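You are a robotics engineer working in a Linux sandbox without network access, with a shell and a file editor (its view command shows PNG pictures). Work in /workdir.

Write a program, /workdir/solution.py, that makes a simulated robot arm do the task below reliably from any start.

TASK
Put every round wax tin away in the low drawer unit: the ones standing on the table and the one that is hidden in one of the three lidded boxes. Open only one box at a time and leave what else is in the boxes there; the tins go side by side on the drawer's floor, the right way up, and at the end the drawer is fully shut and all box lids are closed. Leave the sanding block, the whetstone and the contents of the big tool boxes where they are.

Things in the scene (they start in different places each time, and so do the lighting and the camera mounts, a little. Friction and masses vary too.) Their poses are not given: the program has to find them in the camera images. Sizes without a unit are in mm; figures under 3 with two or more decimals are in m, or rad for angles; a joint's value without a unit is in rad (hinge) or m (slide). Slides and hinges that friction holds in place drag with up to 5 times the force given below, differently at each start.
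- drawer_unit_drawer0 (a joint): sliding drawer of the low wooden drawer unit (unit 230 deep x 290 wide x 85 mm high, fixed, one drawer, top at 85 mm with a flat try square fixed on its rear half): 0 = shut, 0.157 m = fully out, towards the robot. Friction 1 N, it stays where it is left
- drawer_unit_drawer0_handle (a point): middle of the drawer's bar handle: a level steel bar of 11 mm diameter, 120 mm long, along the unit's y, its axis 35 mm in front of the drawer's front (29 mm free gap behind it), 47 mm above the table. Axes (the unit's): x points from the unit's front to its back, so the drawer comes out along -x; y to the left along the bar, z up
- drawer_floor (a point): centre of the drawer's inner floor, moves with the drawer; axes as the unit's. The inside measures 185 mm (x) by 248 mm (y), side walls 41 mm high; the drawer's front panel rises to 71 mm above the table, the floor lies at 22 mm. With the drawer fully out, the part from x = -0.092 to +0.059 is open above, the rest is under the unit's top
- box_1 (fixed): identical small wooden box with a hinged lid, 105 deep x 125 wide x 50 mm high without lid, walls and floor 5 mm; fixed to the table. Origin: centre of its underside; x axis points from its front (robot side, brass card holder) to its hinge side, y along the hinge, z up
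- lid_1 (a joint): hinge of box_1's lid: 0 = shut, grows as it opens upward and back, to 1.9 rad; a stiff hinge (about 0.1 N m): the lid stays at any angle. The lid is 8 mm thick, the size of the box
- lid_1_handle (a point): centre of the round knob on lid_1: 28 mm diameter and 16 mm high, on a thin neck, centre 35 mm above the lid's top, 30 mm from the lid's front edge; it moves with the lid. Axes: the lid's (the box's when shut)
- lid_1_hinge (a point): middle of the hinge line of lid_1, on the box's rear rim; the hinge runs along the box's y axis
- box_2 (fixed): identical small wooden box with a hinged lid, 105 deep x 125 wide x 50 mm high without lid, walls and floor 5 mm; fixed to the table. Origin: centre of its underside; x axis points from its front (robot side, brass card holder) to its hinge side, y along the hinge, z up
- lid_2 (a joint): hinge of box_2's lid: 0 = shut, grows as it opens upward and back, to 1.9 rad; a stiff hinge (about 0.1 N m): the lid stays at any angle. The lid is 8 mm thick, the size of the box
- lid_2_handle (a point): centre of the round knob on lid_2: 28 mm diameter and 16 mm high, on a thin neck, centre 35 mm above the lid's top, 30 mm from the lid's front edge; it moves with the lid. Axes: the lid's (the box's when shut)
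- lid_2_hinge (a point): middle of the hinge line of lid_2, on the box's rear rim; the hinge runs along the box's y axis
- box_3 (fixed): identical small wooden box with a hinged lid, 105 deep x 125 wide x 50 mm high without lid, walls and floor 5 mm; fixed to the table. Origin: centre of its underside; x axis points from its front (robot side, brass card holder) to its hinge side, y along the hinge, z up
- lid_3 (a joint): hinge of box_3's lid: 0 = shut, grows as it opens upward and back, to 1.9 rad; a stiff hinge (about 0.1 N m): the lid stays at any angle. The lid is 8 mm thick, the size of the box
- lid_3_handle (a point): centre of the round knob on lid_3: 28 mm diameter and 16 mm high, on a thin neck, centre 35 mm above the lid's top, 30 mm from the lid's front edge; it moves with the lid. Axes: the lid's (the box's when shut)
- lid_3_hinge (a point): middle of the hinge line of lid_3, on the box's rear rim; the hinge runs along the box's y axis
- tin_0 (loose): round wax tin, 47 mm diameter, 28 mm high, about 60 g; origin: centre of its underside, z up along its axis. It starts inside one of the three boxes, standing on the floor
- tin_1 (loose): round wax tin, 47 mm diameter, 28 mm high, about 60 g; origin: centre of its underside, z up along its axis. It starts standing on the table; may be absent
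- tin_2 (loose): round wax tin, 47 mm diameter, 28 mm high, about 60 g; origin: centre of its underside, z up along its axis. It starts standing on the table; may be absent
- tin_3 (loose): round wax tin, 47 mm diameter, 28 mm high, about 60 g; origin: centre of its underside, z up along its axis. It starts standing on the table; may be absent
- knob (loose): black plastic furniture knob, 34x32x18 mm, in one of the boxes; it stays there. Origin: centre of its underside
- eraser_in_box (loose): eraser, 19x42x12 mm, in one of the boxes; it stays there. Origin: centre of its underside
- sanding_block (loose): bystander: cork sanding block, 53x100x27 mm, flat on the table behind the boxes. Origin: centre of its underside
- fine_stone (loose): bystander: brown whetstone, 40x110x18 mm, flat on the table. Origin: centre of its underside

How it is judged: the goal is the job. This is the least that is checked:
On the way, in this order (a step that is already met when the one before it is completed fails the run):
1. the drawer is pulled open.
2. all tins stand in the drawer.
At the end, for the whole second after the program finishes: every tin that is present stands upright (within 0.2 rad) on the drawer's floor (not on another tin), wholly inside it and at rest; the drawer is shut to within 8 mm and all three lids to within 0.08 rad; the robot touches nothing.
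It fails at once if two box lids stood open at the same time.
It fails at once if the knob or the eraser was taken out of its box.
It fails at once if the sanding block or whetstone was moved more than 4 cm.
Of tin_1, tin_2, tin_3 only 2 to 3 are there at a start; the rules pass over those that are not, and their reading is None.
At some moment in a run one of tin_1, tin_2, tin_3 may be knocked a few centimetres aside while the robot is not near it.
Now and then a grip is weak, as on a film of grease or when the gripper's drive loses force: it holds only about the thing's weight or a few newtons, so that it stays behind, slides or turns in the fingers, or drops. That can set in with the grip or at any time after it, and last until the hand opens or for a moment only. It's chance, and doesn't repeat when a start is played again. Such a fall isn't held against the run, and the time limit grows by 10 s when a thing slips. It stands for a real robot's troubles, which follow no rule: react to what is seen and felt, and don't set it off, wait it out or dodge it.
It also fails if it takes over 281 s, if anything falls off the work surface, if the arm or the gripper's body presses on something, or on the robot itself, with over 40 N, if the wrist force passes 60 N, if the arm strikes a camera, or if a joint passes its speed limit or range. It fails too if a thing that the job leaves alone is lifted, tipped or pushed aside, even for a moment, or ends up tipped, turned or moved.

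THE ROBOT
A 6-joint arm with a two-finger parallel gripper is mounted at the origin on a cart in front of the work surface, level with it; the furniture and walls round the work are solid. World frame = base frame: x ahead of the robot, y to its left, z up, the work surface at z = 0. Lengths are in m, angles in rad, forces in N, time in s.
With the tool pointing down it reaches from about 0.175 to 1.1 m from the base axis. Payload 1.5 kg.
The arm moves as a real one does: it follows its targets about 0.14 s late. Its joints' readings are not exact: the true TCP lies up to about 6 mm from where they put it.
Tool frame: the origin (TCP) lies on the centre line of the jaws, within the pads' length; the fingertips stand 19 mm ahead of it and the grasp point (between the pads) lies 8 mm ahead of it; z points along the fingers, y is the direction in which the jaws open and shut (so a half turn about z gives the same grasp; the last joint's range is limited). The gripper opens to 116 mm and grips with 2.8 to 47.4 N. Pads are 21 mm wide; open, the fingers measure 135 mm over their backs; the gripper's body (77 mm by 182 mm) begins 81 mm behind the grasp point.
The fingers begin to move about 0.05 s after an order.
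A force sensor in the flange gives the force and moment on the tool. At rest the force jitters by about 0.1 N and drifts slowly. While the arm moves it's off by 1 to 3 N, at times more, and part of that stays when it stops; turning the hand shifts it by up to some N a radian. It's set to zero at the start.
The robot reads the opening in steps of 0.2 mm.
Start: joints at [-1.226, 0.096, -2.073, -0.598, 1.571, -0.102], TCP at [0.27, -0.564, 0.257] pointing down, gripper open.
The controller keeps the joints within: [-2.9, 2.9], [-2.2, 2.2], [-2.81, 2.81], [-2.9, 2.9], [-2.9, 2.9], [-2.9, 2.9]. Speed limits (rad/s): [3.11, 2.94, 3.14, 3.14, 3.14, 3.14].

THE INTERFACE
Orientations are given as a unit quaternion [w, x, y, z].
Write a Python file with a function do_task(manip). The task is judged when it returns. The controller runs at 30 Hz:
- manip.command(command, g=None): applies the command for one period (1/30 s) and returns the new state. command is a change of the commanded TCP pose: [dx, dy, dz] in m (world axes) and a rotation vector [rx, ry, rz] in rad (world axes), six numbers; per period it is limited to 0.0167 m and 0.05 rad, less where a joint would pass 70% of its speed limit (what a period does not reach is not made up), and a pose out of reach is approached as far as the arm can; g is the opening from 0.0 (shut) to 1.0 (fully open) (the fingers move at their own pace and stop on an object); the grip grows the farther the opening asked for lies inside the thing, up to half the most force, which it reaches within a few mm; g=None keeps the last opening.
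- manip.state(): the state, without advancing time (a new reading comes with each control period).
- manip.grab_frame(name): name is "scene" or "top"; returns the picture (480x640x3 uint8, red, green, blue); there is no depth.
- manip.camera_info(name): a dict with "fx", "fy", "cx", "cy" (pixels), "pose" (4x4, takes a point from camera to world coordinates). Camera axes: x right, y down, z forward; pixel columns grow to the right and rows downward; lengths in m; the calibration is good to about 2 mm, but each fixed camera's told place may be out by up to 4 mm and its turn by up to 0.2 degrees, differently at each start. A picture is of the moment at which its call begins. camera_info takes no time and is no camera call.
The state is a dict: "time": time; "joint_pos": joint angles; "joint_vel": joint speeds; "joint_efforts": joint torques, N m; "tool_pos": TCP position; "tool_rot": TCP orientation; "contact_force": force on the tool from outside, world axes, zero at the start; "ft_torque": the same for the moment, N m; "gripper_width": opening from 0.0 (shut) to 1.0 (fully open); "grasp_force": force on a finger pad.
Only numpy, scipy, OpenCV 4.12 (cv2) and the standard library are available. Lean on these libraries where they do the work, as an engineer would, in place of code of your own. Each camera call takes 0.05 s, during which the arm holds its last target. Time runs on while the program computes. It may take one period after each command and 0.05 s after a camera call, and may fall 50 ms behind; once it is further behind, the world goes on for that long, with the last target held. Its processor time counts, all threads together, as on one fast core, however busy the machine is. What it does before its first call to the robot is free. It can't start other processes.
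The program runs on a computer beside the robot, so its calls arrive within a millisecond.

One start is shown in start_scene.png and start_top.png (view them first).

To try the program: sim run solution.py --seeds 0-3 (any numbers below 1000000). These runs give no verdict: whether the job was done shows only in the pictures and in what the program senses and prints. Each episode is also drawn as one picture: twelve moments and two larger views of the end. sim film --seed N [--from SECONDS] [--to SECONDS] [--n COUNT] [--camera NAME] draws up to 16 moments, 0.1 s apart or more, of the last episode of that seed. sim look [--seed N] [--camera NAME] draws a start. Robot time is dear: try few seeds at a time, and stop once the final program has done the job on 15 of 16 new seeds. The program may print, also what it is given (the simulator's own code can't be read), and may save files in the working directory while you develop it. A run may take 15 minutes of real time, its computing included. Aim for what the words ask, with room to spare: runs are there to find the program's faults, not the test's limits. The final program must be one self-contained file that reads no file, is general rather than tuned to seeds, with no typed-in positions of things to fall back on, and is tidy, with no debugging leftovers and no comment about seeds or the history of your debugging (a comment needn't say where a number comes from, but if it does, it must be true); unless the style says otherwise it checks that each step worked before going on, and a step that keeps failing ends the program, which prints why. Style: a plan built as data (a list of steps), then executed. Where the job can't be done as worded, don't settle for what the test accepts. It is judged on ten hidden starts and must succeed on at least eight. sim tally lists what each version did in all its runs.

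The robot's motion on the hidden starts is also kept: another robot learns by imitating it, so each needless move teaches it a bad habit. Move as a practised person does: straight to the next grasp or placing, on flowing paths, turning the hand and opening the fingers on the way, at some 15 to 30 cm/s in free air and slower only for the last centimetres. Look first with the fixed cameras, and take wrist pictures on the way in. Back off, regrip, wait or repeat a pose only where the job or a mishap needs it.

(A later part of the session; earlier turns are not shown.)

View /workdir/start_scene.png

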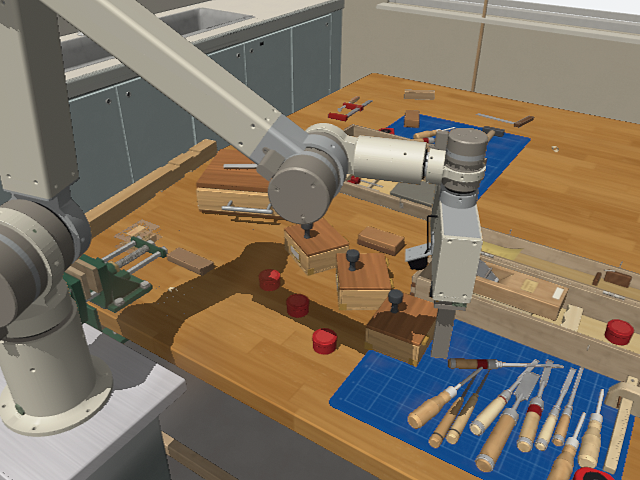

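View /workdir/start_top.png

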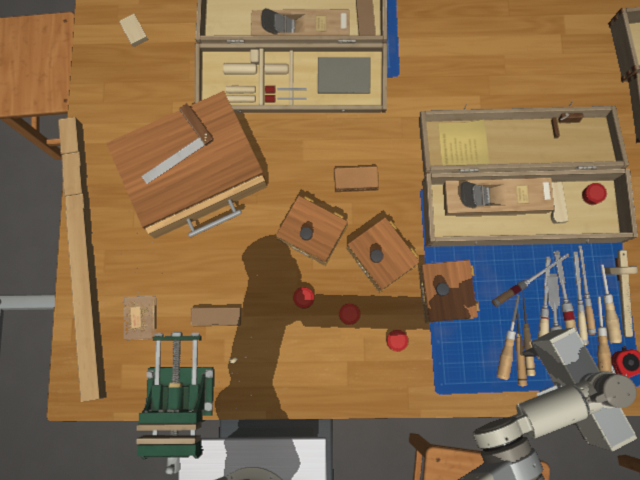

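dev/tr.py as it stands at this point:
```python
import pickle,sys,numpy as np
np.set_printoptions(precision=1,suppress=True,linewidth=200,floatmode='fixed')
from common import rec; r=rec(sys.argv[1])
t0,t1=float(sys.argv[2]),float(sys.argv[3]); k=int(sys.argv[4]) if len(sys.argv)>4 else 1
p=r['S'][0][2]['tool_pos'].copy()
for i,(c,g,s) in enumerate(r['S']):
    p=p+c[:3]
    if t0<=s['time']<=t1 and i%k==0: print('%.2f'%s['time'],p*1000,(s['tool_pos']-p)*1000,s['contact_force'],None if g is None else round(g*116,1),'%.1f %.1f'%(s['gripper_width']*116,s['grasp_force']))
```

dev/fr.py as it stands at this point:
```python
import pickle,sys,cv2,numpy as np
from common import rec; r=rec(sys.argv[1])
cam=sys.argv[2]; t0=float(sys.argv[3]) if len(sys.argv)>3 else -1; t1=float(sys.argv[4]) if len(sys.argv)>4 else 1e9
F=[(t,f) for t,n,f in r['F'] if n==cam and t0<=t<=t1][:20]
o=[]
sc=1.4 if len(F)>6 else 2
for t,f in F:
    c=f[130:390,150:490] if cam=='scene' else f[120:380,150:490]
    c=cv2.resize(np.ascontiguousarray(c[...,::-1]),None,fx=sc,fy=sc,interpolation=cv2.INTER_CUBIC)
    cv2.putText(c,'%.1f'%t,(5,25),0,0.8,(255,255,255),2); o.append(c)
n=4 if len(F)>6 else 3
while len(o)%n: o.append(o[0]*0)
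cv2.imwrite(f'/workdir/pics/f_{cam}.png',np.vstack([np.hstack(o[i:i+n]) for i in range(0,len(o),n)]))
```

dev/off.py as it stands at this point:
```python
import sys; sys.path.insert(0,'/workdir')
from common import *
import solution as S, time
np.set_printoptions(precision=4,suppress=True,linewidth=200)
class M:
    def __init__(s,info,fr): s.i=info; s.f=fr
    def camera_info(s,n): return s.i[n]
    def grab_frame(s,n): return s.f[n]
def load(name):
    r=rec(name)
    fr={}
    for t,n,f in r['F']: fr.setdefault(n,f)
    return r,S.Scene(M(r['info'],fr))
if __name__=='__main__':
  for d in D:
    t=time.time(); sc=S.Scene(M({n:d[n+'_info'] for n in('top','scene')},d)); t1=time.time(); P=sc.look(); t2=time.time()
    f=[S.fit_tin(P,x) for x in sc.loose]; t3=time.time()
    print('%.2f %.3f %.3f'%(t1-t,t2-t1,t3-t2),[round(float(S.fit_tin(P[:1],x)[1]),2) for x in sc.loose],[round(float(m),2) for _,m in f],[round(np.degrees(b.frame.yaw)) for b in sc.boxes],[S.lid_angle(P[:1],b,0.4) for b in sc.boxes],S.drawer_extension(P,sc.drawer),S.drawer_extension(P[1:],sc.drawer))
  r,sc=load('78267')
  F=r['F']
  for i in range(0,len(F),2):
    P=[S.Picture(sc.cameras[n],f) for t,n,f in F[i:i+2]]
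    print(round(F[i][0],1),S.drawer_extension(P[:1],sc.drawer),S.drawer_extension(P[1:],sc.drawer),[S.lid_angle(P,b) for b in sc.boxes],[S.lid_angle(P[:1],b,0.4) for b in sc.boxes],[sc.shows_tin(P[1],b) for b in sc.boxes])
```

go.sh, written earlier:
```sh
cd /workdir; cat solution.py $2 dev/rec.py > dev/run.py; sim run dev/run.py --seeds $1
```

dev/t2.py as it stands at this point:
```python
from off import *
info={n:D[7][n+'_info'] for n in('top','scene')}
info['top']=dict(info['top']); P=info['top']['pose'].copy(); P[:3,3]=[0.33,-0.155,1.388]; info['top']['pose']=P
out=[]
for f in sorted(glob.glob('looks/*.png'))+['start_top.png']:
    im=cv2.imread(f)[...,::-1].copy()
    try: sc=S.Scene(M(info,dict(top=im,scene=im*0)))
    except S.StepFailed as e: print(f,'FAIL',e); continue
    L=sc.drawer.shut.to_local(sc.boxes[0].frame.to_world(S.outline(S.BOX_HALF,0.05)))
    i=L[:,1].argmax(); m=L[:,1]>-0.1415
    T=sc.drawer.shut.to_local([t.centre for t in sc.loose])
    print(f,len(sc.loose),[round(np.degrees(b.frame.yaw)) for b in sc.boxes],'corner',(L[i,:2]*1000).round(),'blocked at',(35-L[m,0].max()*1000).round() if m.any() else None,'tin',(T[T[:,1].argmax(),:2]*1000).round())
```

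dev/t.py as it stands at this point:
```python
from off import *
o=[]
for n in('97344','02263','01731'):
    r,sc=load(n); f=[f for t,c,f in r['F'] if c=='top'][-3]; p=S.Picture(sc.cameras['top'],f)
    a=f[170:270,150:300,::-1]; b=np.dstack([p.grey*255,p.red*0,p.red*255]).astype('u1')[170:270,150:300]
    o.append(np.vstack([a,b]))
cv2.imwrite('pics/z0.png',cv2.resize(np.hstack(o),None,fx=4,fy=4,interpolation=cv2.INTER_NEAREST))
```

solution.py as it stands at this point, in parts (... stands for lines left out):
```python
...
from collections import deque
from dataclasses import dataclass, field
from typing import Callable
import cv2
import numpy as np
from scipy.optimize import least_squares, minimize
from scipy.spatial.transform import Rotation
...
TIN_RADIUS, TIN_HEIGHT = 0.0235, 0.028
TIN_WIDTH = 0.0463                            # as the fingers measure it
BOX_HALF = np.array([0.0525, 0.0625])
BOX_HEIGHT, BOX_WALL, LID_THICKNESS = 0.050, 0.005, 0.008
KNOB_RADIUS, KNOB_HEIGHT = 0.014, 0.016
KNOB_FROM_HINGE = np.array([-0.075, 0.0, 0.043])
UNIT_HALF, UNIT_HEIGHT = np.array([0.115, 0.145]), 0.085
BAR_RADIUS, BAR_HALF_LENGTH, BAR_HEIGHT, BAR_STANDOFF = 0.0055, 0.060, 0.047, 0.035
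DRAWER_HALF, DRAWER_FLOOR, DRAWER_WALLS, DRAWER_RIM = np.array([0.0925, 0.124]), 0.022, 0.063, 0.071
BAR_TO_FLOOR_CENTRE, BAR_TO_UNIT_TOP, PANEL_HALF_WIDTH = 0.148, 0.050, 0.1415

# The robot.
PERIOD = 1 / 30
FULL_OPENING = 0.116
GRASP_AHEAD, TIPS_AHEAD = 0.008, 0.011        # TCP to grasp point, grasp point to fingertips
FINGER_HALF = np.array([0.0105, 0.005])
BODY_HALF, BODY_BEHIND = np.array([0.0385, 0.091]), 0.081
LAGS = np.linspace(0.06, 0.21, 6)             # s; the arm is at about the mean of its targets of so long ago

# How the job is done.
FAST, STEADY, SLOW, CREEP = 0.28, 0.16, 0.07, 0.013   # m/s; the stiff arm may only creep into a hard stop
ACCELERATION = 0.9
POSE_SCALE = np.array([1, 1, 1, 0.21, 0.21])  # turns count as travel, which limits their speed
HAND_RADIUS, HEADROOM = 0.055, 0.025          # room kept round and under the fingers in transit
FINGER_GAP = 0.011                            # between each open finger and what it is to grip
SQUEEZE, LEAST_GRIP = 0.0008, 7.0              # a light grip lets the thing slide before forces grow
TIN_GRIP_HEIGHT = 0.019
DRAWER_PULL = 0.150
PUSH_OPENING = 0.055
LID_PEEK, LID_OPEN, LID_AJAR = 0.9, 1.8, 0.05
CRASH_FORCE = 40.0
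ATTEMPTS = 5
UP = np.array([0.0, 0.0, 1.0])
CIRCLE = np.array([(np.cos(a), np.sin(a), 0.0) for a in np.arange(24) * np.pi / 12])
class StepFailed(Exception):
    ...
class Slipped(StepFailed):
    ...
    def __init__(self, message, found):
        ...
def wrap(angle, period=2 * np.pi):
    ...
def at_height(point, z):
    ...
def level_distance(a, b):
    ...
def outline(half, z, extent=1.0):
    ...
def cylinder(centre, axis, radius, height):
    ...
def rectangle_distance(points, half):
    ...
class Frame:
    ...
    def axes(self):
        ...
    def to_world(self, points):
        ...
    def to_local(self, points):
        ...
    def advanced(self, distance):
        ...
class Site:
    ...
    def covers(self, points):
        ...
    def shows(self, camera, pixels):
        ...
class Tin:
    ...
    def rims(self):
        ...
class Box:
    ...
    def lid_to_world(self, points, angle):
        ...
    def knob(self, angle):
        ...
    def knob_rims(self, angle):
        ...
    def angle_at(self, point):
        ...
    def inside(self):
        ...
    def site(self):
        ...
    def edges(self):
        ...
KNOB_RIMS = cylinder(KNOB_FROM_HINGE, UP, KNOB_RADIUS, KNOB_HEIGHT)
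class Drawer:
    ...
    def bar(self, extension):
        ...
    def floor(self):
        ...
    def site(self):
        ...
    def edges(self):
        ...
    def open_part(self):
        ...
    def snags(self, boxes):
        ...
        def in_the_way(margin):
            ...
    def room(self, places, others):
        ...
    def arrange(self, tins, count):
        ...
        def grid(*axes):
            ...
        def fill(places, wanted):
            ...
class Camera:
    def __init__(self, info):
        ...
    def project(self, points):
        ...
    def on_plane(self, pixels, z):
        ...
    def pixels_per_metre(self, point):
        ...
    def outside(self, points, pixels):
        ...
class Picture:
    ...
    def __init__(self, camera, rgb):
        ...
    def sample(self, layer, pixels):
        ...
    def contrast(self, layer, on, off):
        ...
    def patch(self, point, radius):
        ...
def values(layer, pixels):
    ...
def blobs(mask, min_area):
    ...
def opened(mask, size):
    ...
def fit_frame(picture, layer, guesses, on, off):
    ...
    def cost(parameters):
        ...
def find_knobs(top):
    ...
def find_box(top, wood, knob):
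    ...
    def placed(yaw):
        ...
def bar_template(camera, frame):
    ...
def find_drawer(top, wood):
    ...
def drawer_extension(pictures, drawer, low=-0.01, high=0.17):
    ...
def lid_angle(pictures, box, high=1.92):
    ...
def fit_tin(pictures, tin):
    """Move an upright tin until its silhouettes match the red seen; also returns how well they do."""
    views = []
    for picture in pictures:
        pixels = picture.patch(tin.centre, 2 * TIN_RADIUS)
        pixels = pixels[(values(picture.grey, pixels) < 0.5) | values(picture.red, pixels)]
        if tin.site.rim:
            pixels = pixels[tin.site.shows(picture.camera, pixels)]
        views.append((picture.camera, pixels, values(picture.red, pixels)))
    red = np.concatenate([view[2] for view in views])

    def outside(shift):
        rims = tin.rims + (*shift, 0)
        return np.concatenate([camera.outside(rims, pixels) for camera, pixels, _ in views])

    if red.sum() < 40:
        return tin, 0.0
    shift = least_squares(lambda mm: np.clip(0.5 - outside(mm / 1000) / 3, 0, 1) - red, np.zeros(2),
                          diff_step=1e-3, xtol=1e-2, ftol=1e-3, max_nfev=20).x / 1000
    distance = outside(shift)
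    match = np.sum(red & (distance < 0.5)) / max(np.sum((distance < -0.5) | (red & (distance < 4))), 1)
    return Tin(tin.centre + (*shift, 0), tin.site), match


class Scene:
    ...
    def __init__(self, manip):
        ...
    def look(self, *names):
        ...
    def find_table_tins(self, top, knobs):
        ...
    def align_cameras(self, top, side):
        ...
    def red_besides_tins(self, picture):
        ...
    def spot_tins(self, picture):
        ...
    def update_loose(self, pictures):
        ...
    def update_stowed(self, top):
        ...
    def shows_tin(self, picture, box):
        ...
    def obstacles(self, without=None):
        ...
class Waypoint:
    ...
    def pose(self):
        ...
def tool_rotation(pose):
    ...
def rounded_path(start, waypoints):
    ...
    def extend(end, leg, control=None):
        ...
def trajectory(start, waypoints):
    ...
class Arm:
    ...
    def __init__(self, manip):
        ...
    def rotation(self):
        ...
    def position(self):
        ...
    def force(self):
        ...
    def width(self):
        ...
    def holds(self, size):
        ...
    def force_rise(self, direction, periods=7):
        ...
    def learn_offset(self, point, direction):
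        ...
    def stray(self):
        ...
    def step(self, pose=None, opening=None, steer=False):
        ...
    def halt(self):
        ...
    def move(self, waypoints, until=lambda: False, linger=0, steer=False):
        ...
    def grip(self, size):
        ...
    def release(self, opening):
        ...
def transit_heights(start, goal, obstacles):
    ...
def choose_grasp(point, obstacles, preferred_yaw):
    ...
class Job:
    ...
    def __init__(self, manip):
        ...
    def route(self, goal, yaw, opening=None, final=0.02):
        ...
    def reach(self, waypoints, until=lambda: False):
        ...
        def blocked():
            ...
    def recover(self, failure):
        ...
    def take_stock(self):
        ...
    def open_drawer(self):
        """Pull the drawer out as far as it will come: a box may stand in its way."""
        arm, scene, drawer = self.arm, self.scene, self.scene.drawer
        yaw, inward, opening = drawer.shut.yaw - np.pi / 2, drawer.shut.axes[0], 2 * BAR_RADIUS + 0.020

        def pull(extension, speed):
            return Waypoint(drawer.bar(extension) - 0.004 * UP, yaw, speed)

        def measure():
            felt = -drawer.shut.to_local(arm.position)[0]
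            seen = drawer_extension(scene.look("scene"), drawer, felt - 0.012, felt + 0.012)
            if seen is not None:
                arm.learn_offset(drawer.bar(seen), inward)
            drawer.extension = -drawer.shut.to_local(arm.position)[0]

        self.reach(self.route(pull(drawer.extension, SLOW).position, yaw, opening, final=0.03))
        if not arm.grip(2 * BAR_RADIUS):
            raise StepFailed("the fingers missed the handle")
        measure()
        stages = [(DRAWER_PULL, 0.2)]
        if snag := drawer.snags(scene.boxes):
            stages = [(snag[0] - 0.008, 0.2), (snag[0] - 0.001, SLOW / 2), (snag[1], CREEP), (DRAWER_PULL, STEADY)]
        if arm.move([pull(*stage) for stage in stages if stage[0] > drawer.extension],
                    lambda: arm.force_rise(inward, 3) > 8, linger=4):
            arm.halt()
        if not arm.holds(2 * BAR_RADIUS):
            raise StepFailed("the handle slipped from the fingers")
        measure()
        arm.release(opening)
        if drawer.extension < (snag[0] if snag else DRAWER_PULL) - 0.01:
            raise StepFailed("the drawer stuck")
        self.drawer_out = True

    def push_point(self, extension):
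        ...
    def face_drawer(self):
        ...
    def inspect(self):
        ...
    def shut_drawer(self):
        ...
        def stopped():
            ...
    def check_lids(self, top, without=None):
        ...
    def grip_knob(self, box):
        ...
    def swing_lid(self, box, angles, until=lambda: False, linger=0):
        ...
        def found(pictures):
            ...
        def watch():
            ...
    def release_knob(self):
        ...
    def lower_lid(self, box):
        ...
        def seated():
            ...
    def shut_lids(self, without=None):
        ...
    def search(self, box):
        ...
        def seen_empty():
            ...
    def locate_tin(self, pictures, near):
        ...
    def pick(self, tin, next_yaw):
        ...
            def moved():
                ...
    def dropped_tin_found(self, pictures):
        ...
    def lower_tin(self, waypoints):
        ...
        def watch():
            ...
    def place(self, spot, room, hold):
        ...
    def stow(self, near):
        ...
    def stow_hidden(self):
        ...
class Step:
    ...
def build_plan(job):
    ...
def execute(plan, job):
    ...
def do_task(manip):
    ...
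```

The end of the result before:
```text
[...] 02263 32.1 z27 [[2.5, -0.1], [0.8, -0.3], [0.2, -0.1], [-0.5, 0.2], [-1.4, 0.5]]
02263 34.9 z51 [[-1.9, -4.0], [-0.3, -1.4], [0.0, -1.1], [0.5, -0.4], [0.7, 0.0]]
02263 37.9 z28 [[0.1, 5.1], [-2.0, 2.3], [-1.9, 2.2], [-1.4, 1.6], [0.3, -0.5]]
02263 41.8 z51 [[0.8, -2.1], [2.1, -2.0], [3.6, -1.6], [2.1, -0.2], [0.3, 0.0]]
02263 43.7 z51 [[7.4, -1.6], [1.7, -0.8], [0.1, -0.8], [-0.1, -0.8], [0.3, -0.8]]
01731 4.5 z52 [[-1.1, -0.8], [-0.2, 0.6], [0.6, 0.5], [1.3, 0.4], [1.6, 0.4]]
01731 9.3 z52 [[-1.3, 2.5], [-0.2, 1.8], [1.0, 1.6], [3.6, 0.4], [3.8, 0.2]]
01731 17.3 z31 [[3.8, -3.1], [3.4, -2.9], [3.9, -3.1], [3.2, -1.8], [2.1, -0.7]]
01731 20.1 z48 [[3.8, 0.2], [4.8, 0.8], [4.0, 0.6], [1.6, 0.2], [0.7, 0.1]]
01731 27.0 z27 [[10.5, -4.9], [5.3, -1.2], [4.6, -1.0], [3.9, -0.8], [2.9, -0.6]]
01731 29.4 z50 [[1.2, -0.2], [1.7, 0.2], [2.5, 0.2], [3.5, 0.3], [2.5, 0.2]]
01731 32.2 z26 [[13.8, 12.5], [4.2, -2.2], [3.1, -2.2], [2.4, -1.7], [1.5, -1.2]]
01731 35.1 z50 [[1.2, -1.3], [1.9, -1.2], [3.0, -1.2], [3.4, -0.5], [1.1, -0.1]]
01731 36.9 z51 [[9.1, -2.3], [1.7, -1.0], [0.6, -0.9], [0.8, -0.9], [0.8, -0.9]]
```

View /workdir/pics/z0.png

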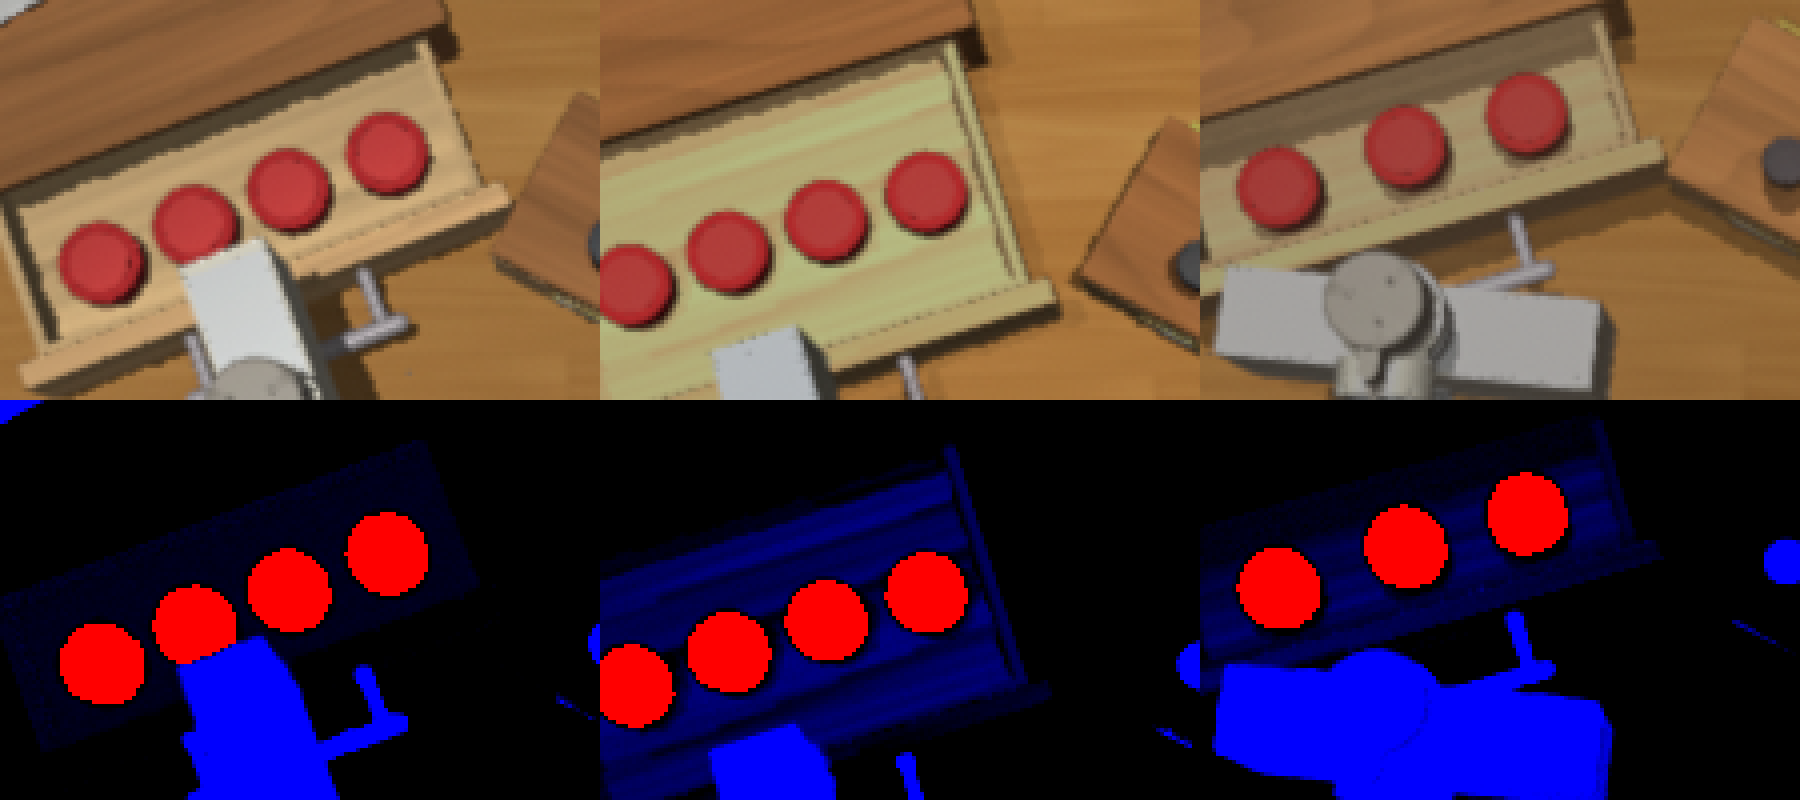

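```bash
cd /workdir; cat > dev/ed.py <<'E'
s=open('/workdir/solution.py').read()
def sub(a,b,new):
    global s
    i=s.index(a); j=s.index(b,i); s=s[:i]+new+s[j:]
def rep(a,b):
    global s
    assert s.count(a)==1,(a,s.count(a)); s=s.replace(a,b)
def save(): open('/workdir/solution.py','w').write(s)
E
cd dev; python3 - <<'E'
from ed import *
rep("np.linspace(0.06, 0.21, 6)","np.linspace(0.04, 0.24, 6)")
rep('''        if arm.move([pull(*stage) for stage in stages if stage[0] > drawer.extension],
                    lambda: arm.force_rise(inward, 3) > 8, linger=4):
''','''        expected = snag[0] if snag else DRAWER_PULL
        if arm.move([pull(*stage) for stage in stages if stage[0] > drawer.extension],
                    lambda: arm.force_rise(inward, 3) > (8 if felt() > expected - 0.005 else 25), linger=4):
''')
rep('''        def measure():
            felt = -drawer.shut.to_local(arm.position)[0]
            seen = drawer_extension(scene.look("scene"), drawer, felt - 0.012, felt + 0.012)
''','''        def felt():
            return -drawer.shut.to_local(arm.position)[0]

        def measure():
            seen = drawer_extension(scene.look("scene"), drawer, felt() - 0.012, felt() + 0.012)
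''')
rep("drawer.extension = -drawer.shut.to_local(arm.position)[0]","drawer.extension = felt()")
rep("(snag[0] if snag else DRAWER_PULL) - 0.01","expected - 0.01")
rep("pixels = pixels[(values(picture.grey, pixels) < 0.5) | values(picture.red, pixels)]","pixels = pixels[values(picture.saturation, pixels) > 0.22]    # greyer pixels are the arm, in the way")
rep("match = np.sum(red & (distance < 0.5)) / max(np.sum((distance < -0.5) | (red & (distance < 4))), 1)","match = np.sum(red & (distance < 0.5)) / max(np.sum((distance < -1) | (red & (distance < 3))), 1)")
save()
E
cd ..; for s in 127 129 113; do bash dev/go.sh $s-$s dev/log.py; done
```

```text
seed 127: ran (53.66 s, 0.11 s of it while the program computed)
  peaks (forces smoothed over 0.04 s; joint_speed as a share of its limit): {'wrist_N': 28.46, 'joint_speed': 0.39}
  printed:
      0.00 /workdir/data/s87980.pkl
      4.08    resid 2.5 offset [2.144 0.969 0.   ]
      5.62    resid 0.5 offset [2.491 1.126 0.   ]
      5.81 open the drawer: done
      8.06    resid -2.7 offset [ 3.329 -1.906  0.   ]
     10.04 search box 1: done
     12.06    resid -0.3 offset [ 3.055 -1.921  0.   ]
     13.51 search box 2: done
     13.51    grasp [ 0.532 -0.296  0.024] turn 0.00 open 0.069
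     16.11    spot [-0.056  0.084 -0.785] room 5.8 ext 79.2 hold [ 0.858 -0.    -0.911] grip 13.9
     19.98 put the hidden tin away: done
     24.16 shut the box: attempt 1 failed, the fingers missed the knob
     27.23    stowed [-55.889  83.309] err [ 0.987 -1.297] 0.99
     30.57 shut the box: attempt 2 failed, a lid stands ajar
     33.48    stowed [-55.889  83.309] err [0. 0.] 0.99
     36.83 shut the box: attempt 3 failed, a lid stands ajar
     39.73    stowed [-55.889  83.309] err [0. 0.] 0.99
     43.04 shut the box: attempt 4 failed, a lid stands ajar
     45.94    stowed [-55.851  83.367] err [0.038 0.058] 0.98
     49.26 shut the box: attempt 5 failed, a lid stands ajar
     52.16    stowed [-55.889  83.309] err [-0.038 -0.058] 0.99
     52.16 stopped: could not shut the box
seed 127 drawn, picture: /workdir/pics/film_25_127.png
1 run
seed 129: ran (35.83 s, 0.06 s of it while the program computed)
  peaks (forces smoothed over 0.04 s; joint_speed as a share of its limit): {'wrist_N': 29.47, 'joint_speed': 0.36}
  printed:
      0.00 /workdir/data/s77695.pkl
      4.06    resid 2.5 offset [2.146 0.964 0.   ]
      5.67    resid 0.5 offset [2.494 1.12  0.   ]
      5.86 open the drawer: done
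      8.11    resid -2.4 offset [ 3.186 -1.635  0.   ]
      9.56 search box 1: done
      9.56    grasp [ 0.613 -0.135  0.024] turn 0.00 open 0.065
     11.96    spot [-0.061  0.067 -0.393] room 8.4 ext 69.3 hold [ 2.539 -0.     0.267] grip 7.3
     14.62 put the hidden tin away: done
     17.57    resid -1.1 offset [ 2.995 -2.498  0.   ]
     19.07 shut the box: done
     19.07    grasp [ 0.433 -0.099  0.019] turn 0.00 open 0.069
     21.66    spot [-0.061  0.    -0.393] room 8.4 ext 69.3 hold [ 1.81  -0.    -0.438] grip 9.4
     24.16 put tin 2 away: done
     24.16    grasp [ 0.387 -0.204  0.019] turn 0.00 open 0.069
     27.04    spot [-0.061 -0.067 -0.393] room 8.4 ext 69.3 hold [ 1.184 -0.    -0.567] grip 7.4
     29.74 put tin 3 away: done
     31.38    stowed [-59.256 -66.614] err [ 0.364 -0.6  ] 0.99
     31.38    stowed [-59.314   0.354] err [ 1.823 -1.08 ] 0.99
     31.38    stowed [-60.939  67.723] err [ 1.705 -0.458] 0.98
     31.38 inspect the work: done
     34.33 shut the drawer: done
     34.33 all tins are put away
seed 129 drawn, picture: /workdir/pics/film_26_129.png
1 run
seed 113: ran (53.46 s, 0.06 s of it while the program computed)
  peaks (forces smoothed over 0.04 s; joint_speed as a share of its limit): {'wrist_N': 40.46, 'joint_speed': 0.38}
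  printed:
      0.00 /workdir/data/s07783.pkl
      4.03    resid -0.5 offset [-0.441 -0.164  0.   ]
      4.34    resid -0.0 offset [-0.441 -0.164  0.   ]
      4.53 open the drawer: attempt 1 failed, the drawer stuck
      9.29    resid -0.5 offset [-0.793 -0.294  0.   ]
     10.91    resid 0.5 offset [-0.441 -0.164  0.   ]
     11.09 open the drawer: done
     13.31    resid -3.7 offset [ 0.548 -4.598  0.   ]
     15.32 search box 1: done
     17.27    resid -1.3 offset [-0.539 -4.762  0.   ]
     19.23 search box 2: done
     21.18    resid -0.6 offset [-1.108 -4.471  0.   ]
     22.62 search box 3: done
     22.62    grasp [ 0.437 -0.433  0.024] turn 0.00 open 0.069
     25.16    spot [-0.064  0.064 -0.393] room 5.4 ext 63.3 hold [ 1.544 -0.    -0.567] grip 9.5
     29.76 put the hidden tin away: done
     34.04    resid -0.4 offset [-1.379 -4.448  0.   ]
     35.51 shut the box: done
     35.51    grasp [ 0.377 -0.288  0.019] turn 0.00 open 0.069
     38.66    spot [-0.064  0.    -0.393] room 5.4 ext 63.3 hold [-1.05 -0.   -1.21] grip 11.8
     42.23 put tin 2 away: done
     42.23    grasp [ 0.477 -0.083  0.019] turn 0.00 open 0.069
     44.64    spot [-0.064 -0.064 -0.393] room 5.4 ext 63.3 hold [ 2.044  0.    -0.13 ] grip 7.4
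     47.34 put tin 3 away: done
     48.98    stowed [-65.35  -63.401] err [-1.864 -0.656] 0.97
     48.98    stowed [-67.628   0.039] err [-3.466 -0.252] 0.98
     48.98    stowed [-63.48   63.334] err [ 1.292 -1.151] 0.97
     48.98 inspect the work: done
     51.96 shut the drawer: done
     51.96 all tins are put away
seed 113 drawn, picture: /workdir/pics/film_27_113.png
1 run
```

```bash
cd /workdir; python3 dev/tr.py 87980 23 24.4 2; echo; python3 dev/tr.py 07783 3.8 4.5; python3 dev/fr.py 87980 top 11 31;  python3 dev/fr.py 87980 scene 11 31
```

View /workdir/pics/f_top.png

View /workdir/pics/f_scene.png

```text
23.04 [ 591.6 -396.1  132.2] [ 1.1 -0.2 11.8] [ 0.7 -0.1 -0.2] 50.0 49.9 0.0
23.11 [ 591.9 -396.3  127.6] [ 0.7  0.1 11.7] [-0.1  0.1 -0.3] 50.0 49.9 0.0
23.18 [ 592.0 -396.3  123.0] [ 0.8 -0.1 11.8] [-0.1 -0.3 -0.0] 50.0 49.9 0.0
23.24 [ 592.0 -396.2  121.0] [ 1.0 -0.3  9.1] [ 0.9 -1.1 -0.5] 50.0 49.9 0.0
23.36 [ 592.5 -396.3  121.0] [0.0 0.2 2.2] [-0.5 -0.1 -0.4] 27.2 45.6 0.0
23.43 [ 592.7 -396.3  121.0] [-0.2  0.2  0.9] [ 0.1 -0.2  0.1] 27.2 38.0 0.0
23.49 [ 592.8 -396.4  121.0] [-0.3 -0.0  0.7] [0.3 0.1 0.3] 27.2 30.4 0.0
23.56 [ 592.8 -396.4  121.0] [-0.4 -0.3  0.7] [ 0.3 -0.2  0.1] 27.2 28.0 0.0
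23.62 [ 592.8 -396.4  121.0] [-0.5 -0.4  0.8] [ 0.1 -0.0  0.3] 27.2 27.4 0.0
23.69 [ 592.8 -396.4  121.0] [-0.5 -0.4  0.8] [ 0.2 -0.2  0.2] 26.9 27.2 0.0
23.76 [ 592.8 -396.4  121.0] [-0.5 -0.5  0.8] [ 0.3 -0.1  0.3] 26.3 27.0 0.0
23.82 [ 592.8 -396.4  121.0] [-0.5 -0.5  0.8] [ 0.2 -0.1  0.2] 26.0 26.3 0.0
23.89 [ 592.8 -396.4  121.0] [-0.5 -0.5  0.8] [ 0.2 -0.2  0.4] 26.0 26.2 0.0
23.96 [ 592.8 -396.4  121.0] [-0.5 -0.5  0.8] [0.2 0.3 0.6] 25.4 26.0 0.0
24.02 [ 592.8 -396.4  121.0] [-0.5 -0.5  0.7] [-0.1 -0.1  0.4] 25.1 25.5 0.0
24.09 [ 592.8 -396.4  121.0] [-0.5 -0.4  0.3] [0.0 0.0 0.1] 25.1 25.1 0.0
24.16 [ 592.8 -396.4  121.0] [-0.6 -0.4  0.1] [0.2 0.1 0.0] 24.8 25.1 0.0
24.23 [ 592.8 -396.4  121.0] [-0.6 -0.4  0.0] [0.2 0.0 0.2] 36.1 25.5 0.0
24.29 [ 592.8 -396.4  121.0] [-0.6 -0.4  0.0] [0.3 0.1 0.2] 36.1 31.1 0.0
24.36 [ 592.8 -396.4  123.0] [-0.6 -0.4 -2.0] [0.1 0.2 0.2] None 34.9 0.0

3.83 [599.7  78.4  51.0] [ 0.0 -0.3  2.2] [-0.4 -0.1 -0.1] 10.2 28.2 0.0
3.86 [599.7  78.4  51.0] [ 0.0 -0.3  1.3] [-0.4  0.1  0.2] 10.2 24.8 0.0
3.89 [599.7  78.4  51.0] [ 0.1 -0.3  0.9] [-0.1  0.3  0.4] 10.2 20.9 0.0
3.92 [599.6  78.4  51.0] [ 0.2 -0.3  0.8] [-0.3  0.0  0.4] 10.2 16.8 0.0
3.96 [599.6  78.4  51.0] [ 0.4 -0.3  0.9] [-0.1 -0.0  0.2] 10.2 13.5 0.0
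3.99 [599.6  78.4  51.0] [ 0.0 -0.6  0.7] [-27.3  -2.2  19.4] 10.2 12.0 13.8
4.03 [599.6  78.4  51.0] [-0.2 -0.7  0.6] [-36.3  -2.7  30.8] 10.2 11.3 17.6
4.11 [599.0  78.1  51.0] [ 0.1 -0.6  0.4] [-28.2  -3.6  23.9] None 10.8 17.5
4.14 [597.7  77.7  51.0] [ 1.4 -0.1  0.4] [-28.8  -3.7  24.2] None 10.6 19.1
4.17 [595.4  76.8  51.0] [3.7 0.7 0.4] [-26.3  -3.5  24.0] None 10.6 19.1
4.21 [592.2  75.6  51.0] [6.9 1.9 0.4] [-18.3  -2.8  22.7] None 10.6 18.4
4.24 [588.0  74.0  51.0] [11.1  3.5  0.5] [-10.7  -2.5  14.7] None 10.6 18.1
4.28 [582.8  72.1  51.0] [15.9  5.4  0.6] [ 7.7 -2.5 -7.6] None 10.6 17.7
4.31 [590.8  74.8  51.3] [6.7 2.2 0.3] [ 7.8 -5.5 -6.4] None 10.6 18.1
4.34 [598.8  77.5  51.7] [-3.2 -1.1 -0.1] [ 6.6 -7.0 -1.8] None 10.6 18.3
4.42 [598.8  77.5  51.7] [-4.3 -1.5 -0.1] [-1.5 -8.0  1.2] 31.0 10.6 18.6
4.46 [598.8  77.5  51.7] [-4.0 -1.4  0.0] [-1.9 -3.2 -0.2] 31.0 11.1 1.1
4.49 [598.8  77.5  51.7] [-3.3 -0.9  0.4] [-0.7 -0.3 -0.3] 31.0 13.5 0.0
```

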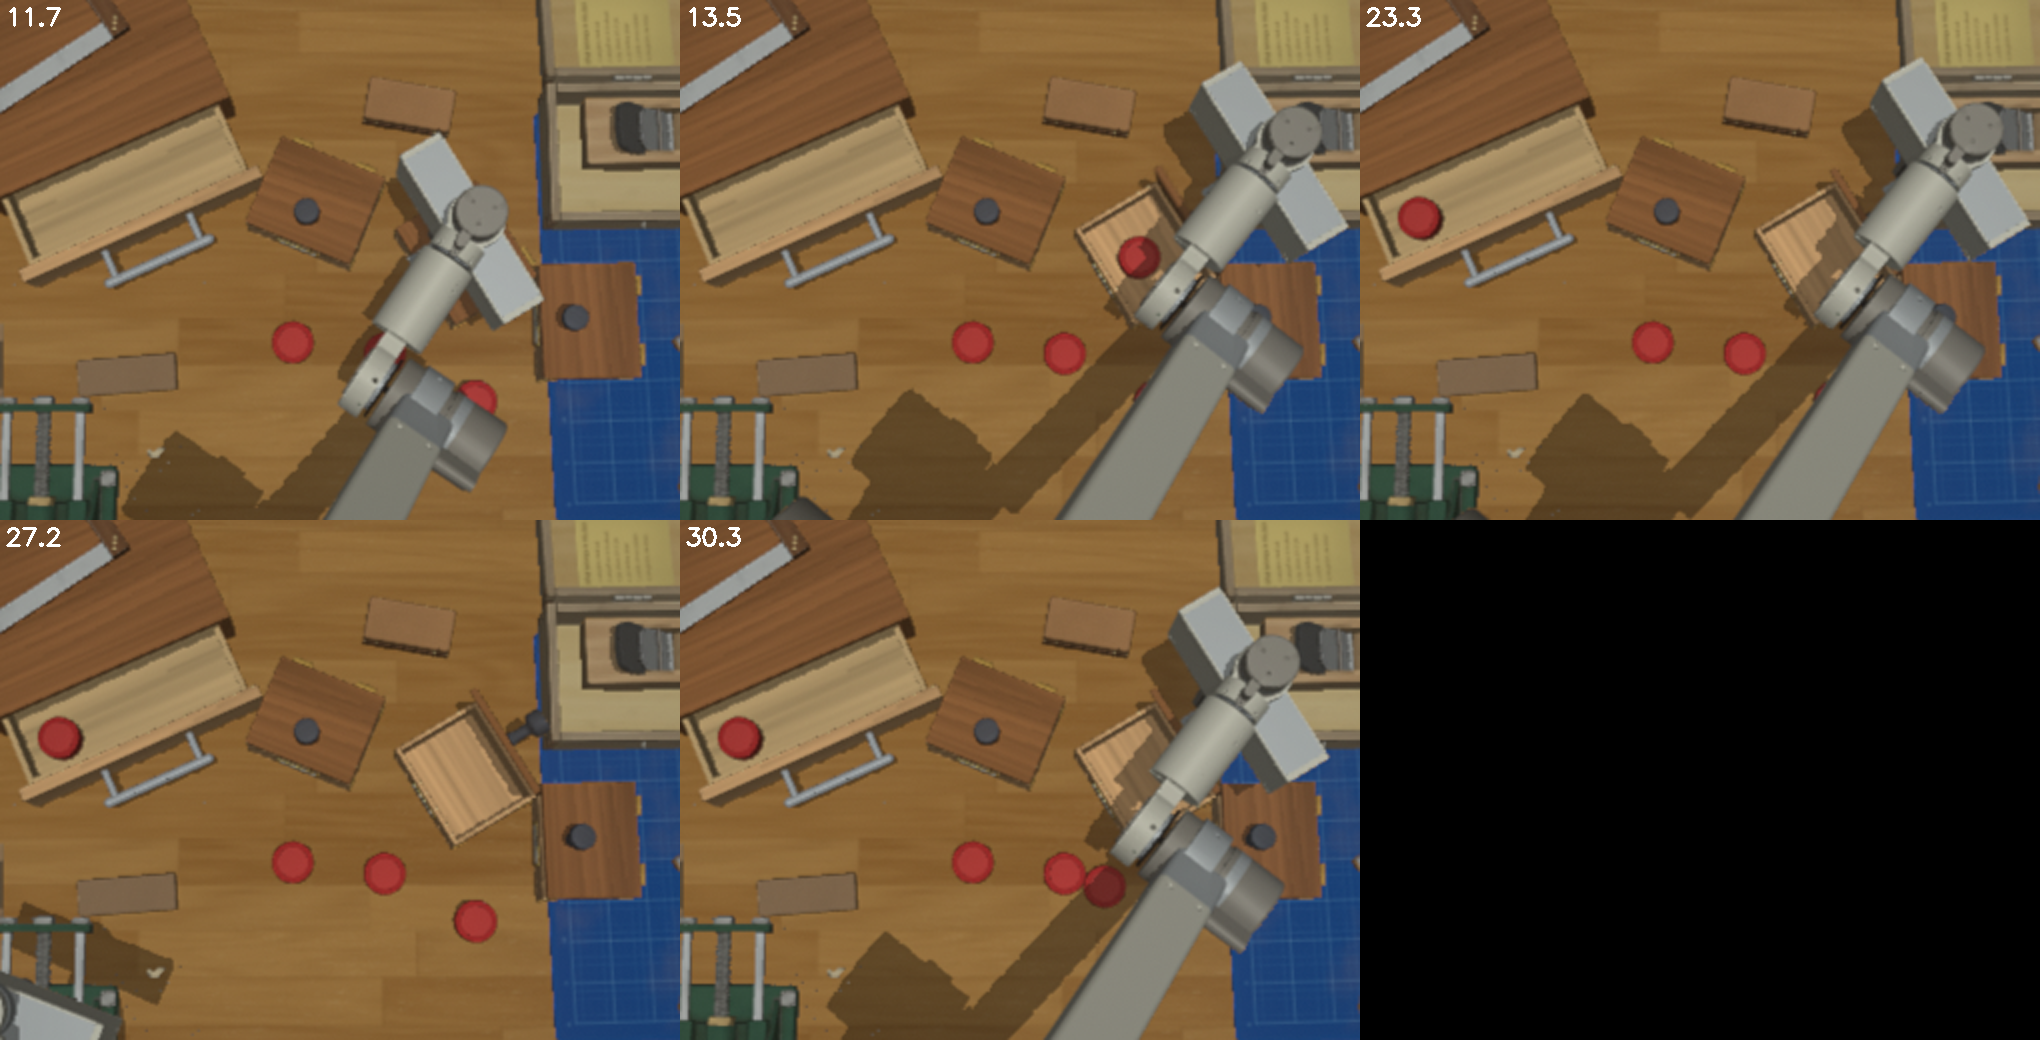

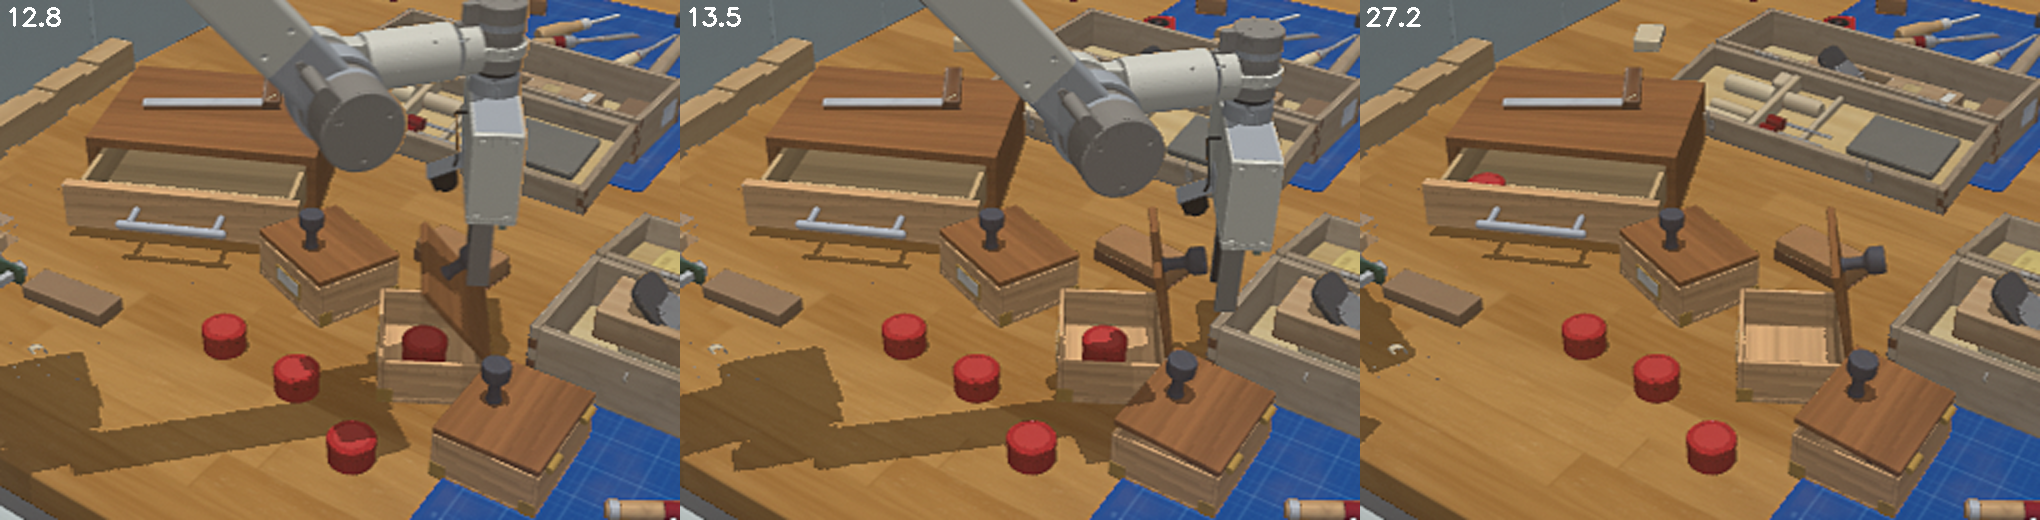

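```bash
cd /workdir; cat > dev/t2.py <<'E'
from off import *
info={n:D[7][n+'_info'] for n in('top','scene')}
info['top']=dict(info['top']); P=info['top']['pose'].copy(); P[:3,3]=[0.33,-0.155,1.388]; info['top']['pose']=P
def rep(f,sc):
    o=[]
    for i,b in enumerate(sc.boxes):
        for j,c in enumerate(sc.boxes):
            if abs(i-j)!=1: continue
            t=np.linspace(0,1,200)[:,None]; C=np.array([[1,1,0],[1,-1,0],[-1,-1,0],[-1,1,0],[1,1,0]])*[*S.BOX_HALF,0]
            L=b.frame.to_local(c.frame.to_world(np.vstack([C[k]+t*(C[k+1]-C[k]) for k in range(4)])))
            d=S.rectangle_distance(L-[0.0525+0.0055,0,0],np.array([0.0055,0.0625])); k=d.argmin()
            if d[k]<0.004: o.append(f'{i+1}->{j+1} d={d[k]*1000:.1f} at {(L[k,:2]*1000).round()} gap {S.rectangle_distance(L,S.BOX_HALF).min()*1000:.1f}')
    if o: print(f,o)
for f in sorted(glob.glob('looks/*.png'))+['start_top.png']:
    im=cv2.imread(f)[...,::-1].copy()
    rep(f,S.Scene(M(info,dict(top=im,scene=im*0))))
for k,d in enumerate(D): rep(k,S.Scene(M({n:d[n+'_info'] for n in('top','scene')},d)))
r,sc=load('87980'); rep('127',sc)
F=r['F']
for t,n,f in F: print(round(t,1),n,[S.lid_angle([S.Picture(sc.cameras[n],f)],b) for b in sc.boxes])
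b=sc.boxes[1]
for c,g,s in r['S']:
    if 12<s['time']<13.6:
        p=s['tool_pos']-[0.003,-0.002,0.005]; print('%.2f %.2f'%(s['time'],b.angle_at(p)),(s['contact_force']@b.frame.axes.T).round(1),round(s['grasp_force'],1))
cv2.imwrite('pics/z0.png',np.hstack([cv2.resize(F[0][2][215:315,340:470,::-1],None,fx=6,fy=6,interpolation=cv2.INTER_CUBIC),cv2.resize(F[1][2][250:350,330:460,::-1],None,fx=6,fy=6,interpolation=cv2.INTER_CUBIC)]))
E
python3 dev/t2.py
```

View /workdir/pics/z0.png

```text
looks/106.png ['2->3 d=2.1 at [ 65. -63.] gap 11.5']
looks/112.png ['2->3 d=1.6 at [ 57. -64.] gap 4.9']
looks/116.png ['2->3 d=-4.9 at [ 59. -57.] gap 2.7']
looks/121.png ['2->3 d=-5.4 at [ 58. -57.] gap -3.8']
looks/124.png ['2->3 d=1.5 at [ 65. -63.] gap 11.1']
looks/127.png ['2->3 d=-4.1 at [ 59. -58.] gap 3.8']
looks/137.png ['2->3 d=-0.6 at [ 61. -62.] gap 6.7']
looks/150.png ['2->3 d=-0.6 at [ 53. -62.] gap -2.9']
5 ['2->3 d=2.9 at [ 56. -65.] gap 4.3']
127 ['2->3 d=-5.4 at [ 58. -57.] gap 2.0']
0 top [0.0, 0.0, 0.0]
0 scene [None, 0.0, 0.0]
4.1 scene [0.0, 0.0, 0.0]
5.6 scene [0.0, 0.0, 0.0]
7.7 top [None, 0.0, 0.0]
8.8 scene [None, 0.0, 0.0]
11.7 top [0.009999999999999998, None, 0.0]
12.8 scene [0.009999999999999998, 0.87, 0.0]
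13.5 top [0.009999999999999998, None, None]
13.5 scene [0.009999999999999998, 1.34, 0.09999999999999999]
23.3 top [0.009999999999999998, None, None]
27.2 top [0.009999999999999998, 1.3800000000000001, 0.11]
27.2 scene [0.009999999999999998, 1.34, 0.12000000000000001]
30.3 top [0.009999999999999998, None, 0.11]
33.5 top [0.009999999999999998, 1.3800000000000001, 0.11]
33.5 scene [0.009999999999999998, 1.34, 0.12000000000000001]
36.5 top [0.009999999999999998, None, 0.11]
39.7 top [0.009999999999999998, 1.3800000000000001, 0.12000000000000001]
39.7 scene [0.02, 1.34, 0.12000000000000001]
42.7 top [0.009999999999999998, None, 0.12000000000000001]
45.9 top [0.009999999999999998, 1.3800000000000001, 0.12000000000000001]
45.9 scene [0.009999999999999998, 1.34, 0.12000000000000001]
48.9 top [0.009999999999999998, None, 0.12000000000000001]
52.2 top [0.009999999999999998, 1.3800000000000001, 0.12000000000000001]
52.2 scene [0.009999999999999998, 1.34, 0.12000000000000001]
52.2 top [0.009999999999999998, 1.3800000000000001, 0.12000000000000001]
52.2 scene [0.009999999999999998, 1.34, 0.12000000000000001]
12.03 0.02 [-1.2 -2.9  1.1] 1.4
12.06 0.02 [-2.4 -3.6  2.2] 8.5
12.09 0.02 [-2.5 -3.4  2.3] 12.4
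12.12 0.02 [-2.6 -3.4  2.7] 13.7
12.16 0.02 [-2.7 -3.2  2.6] 14.1
12.19 0.02 [-3.3 -2.6  3. ] 14.1
12.22 0.02 [-5.4  0.1  4. ] 14.0
12.26 0.02 [-0.7  4.5  4.5] 14.0
12.29 0.02 [ 5.  10.6 -9.5] 14.3
12.32 0.03 [  5.2  12.9 -10.4] 14.4
12.36 0.06 [-5.2 10.1 -4.1] 14.3
12.39 0.09 [-10.9   8.5  -0.4] 14.2
12.43 0.13 [-17.8   7.2   5. ] 14.2
12.46 0.17 [-22.4   5.1   9.2] 14.1
12.49 0.23 [-22.2   3.7  11.1] 13.9
12.53 0.29 [-21.1   0.9  11.6] 13.6
12.56 0.35 [-19.9  -0.3  12.9] 13.3
12.59 0.43 [-18.3  -0.5  11.6] 12.9
12.62 0.51 [-14.4   0.    9.6] 12.9
12.66 0.59 [-10.1   0.1   3.7] 13.1
12.69 0.66 [-10.6  -0.1   3.5] 13.3
12.72 0.73 [-12.2  -0.4   7.8] 13.4
12.76 0.80 [-13.6  -1.6   9.9] 13.5
12.79 0.87 [-12.2  -2.1  10.5] 13.6
12.82 0.94 [-12.2  -2.5  12.2] 13.7
12.91 1.10 [-10.5  -2.4  11.7] 13.9
12.94 1.14 [-11.3  -2.1  12.1] 14.0
12.97 1.19 [-9.7 -2.2 12.8] 14.1
13.01 1.23 [-9.4 -2.8 13.6] 14.1
13.04 1.28 [-10.1  -3.1  13.7] 14.2
13.07 1.33 [-9.1 -3.4 13.9] 14.2
13.11 1.39 [-9.9 -3.  14.1] 14.2
13.14 1.45 [-8.9 -2.6 15.7] 14.1
13.18 1.51 [-8.5 -2.5 16.2] 13.9
13.21 1.56 [-7.4 -2.4 16.8] 13.5
13.24 1.62 [-6.3 -1.  17.5] 12.8
13.28 1.66 [-5.2 -0.1 16.9] 11.6
13.31 1.70 [-5.9 -0.1 14.3] 9.0
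13.34 1.73 [-0.6  2.6  0.3] 1.3
13.38 1.75 [-1.   4.1  3.6] 2.4
13.41 1.77 [-1.7  5.   3.9] 2.8
13.44 1.77 [-1.4  2.3  1.2] 1.0
13.47 1.78 [ 0.6 -0.3  0.3] 0.0
13.51 1.78 [-0.  -0.1  0.1] 0.0
```

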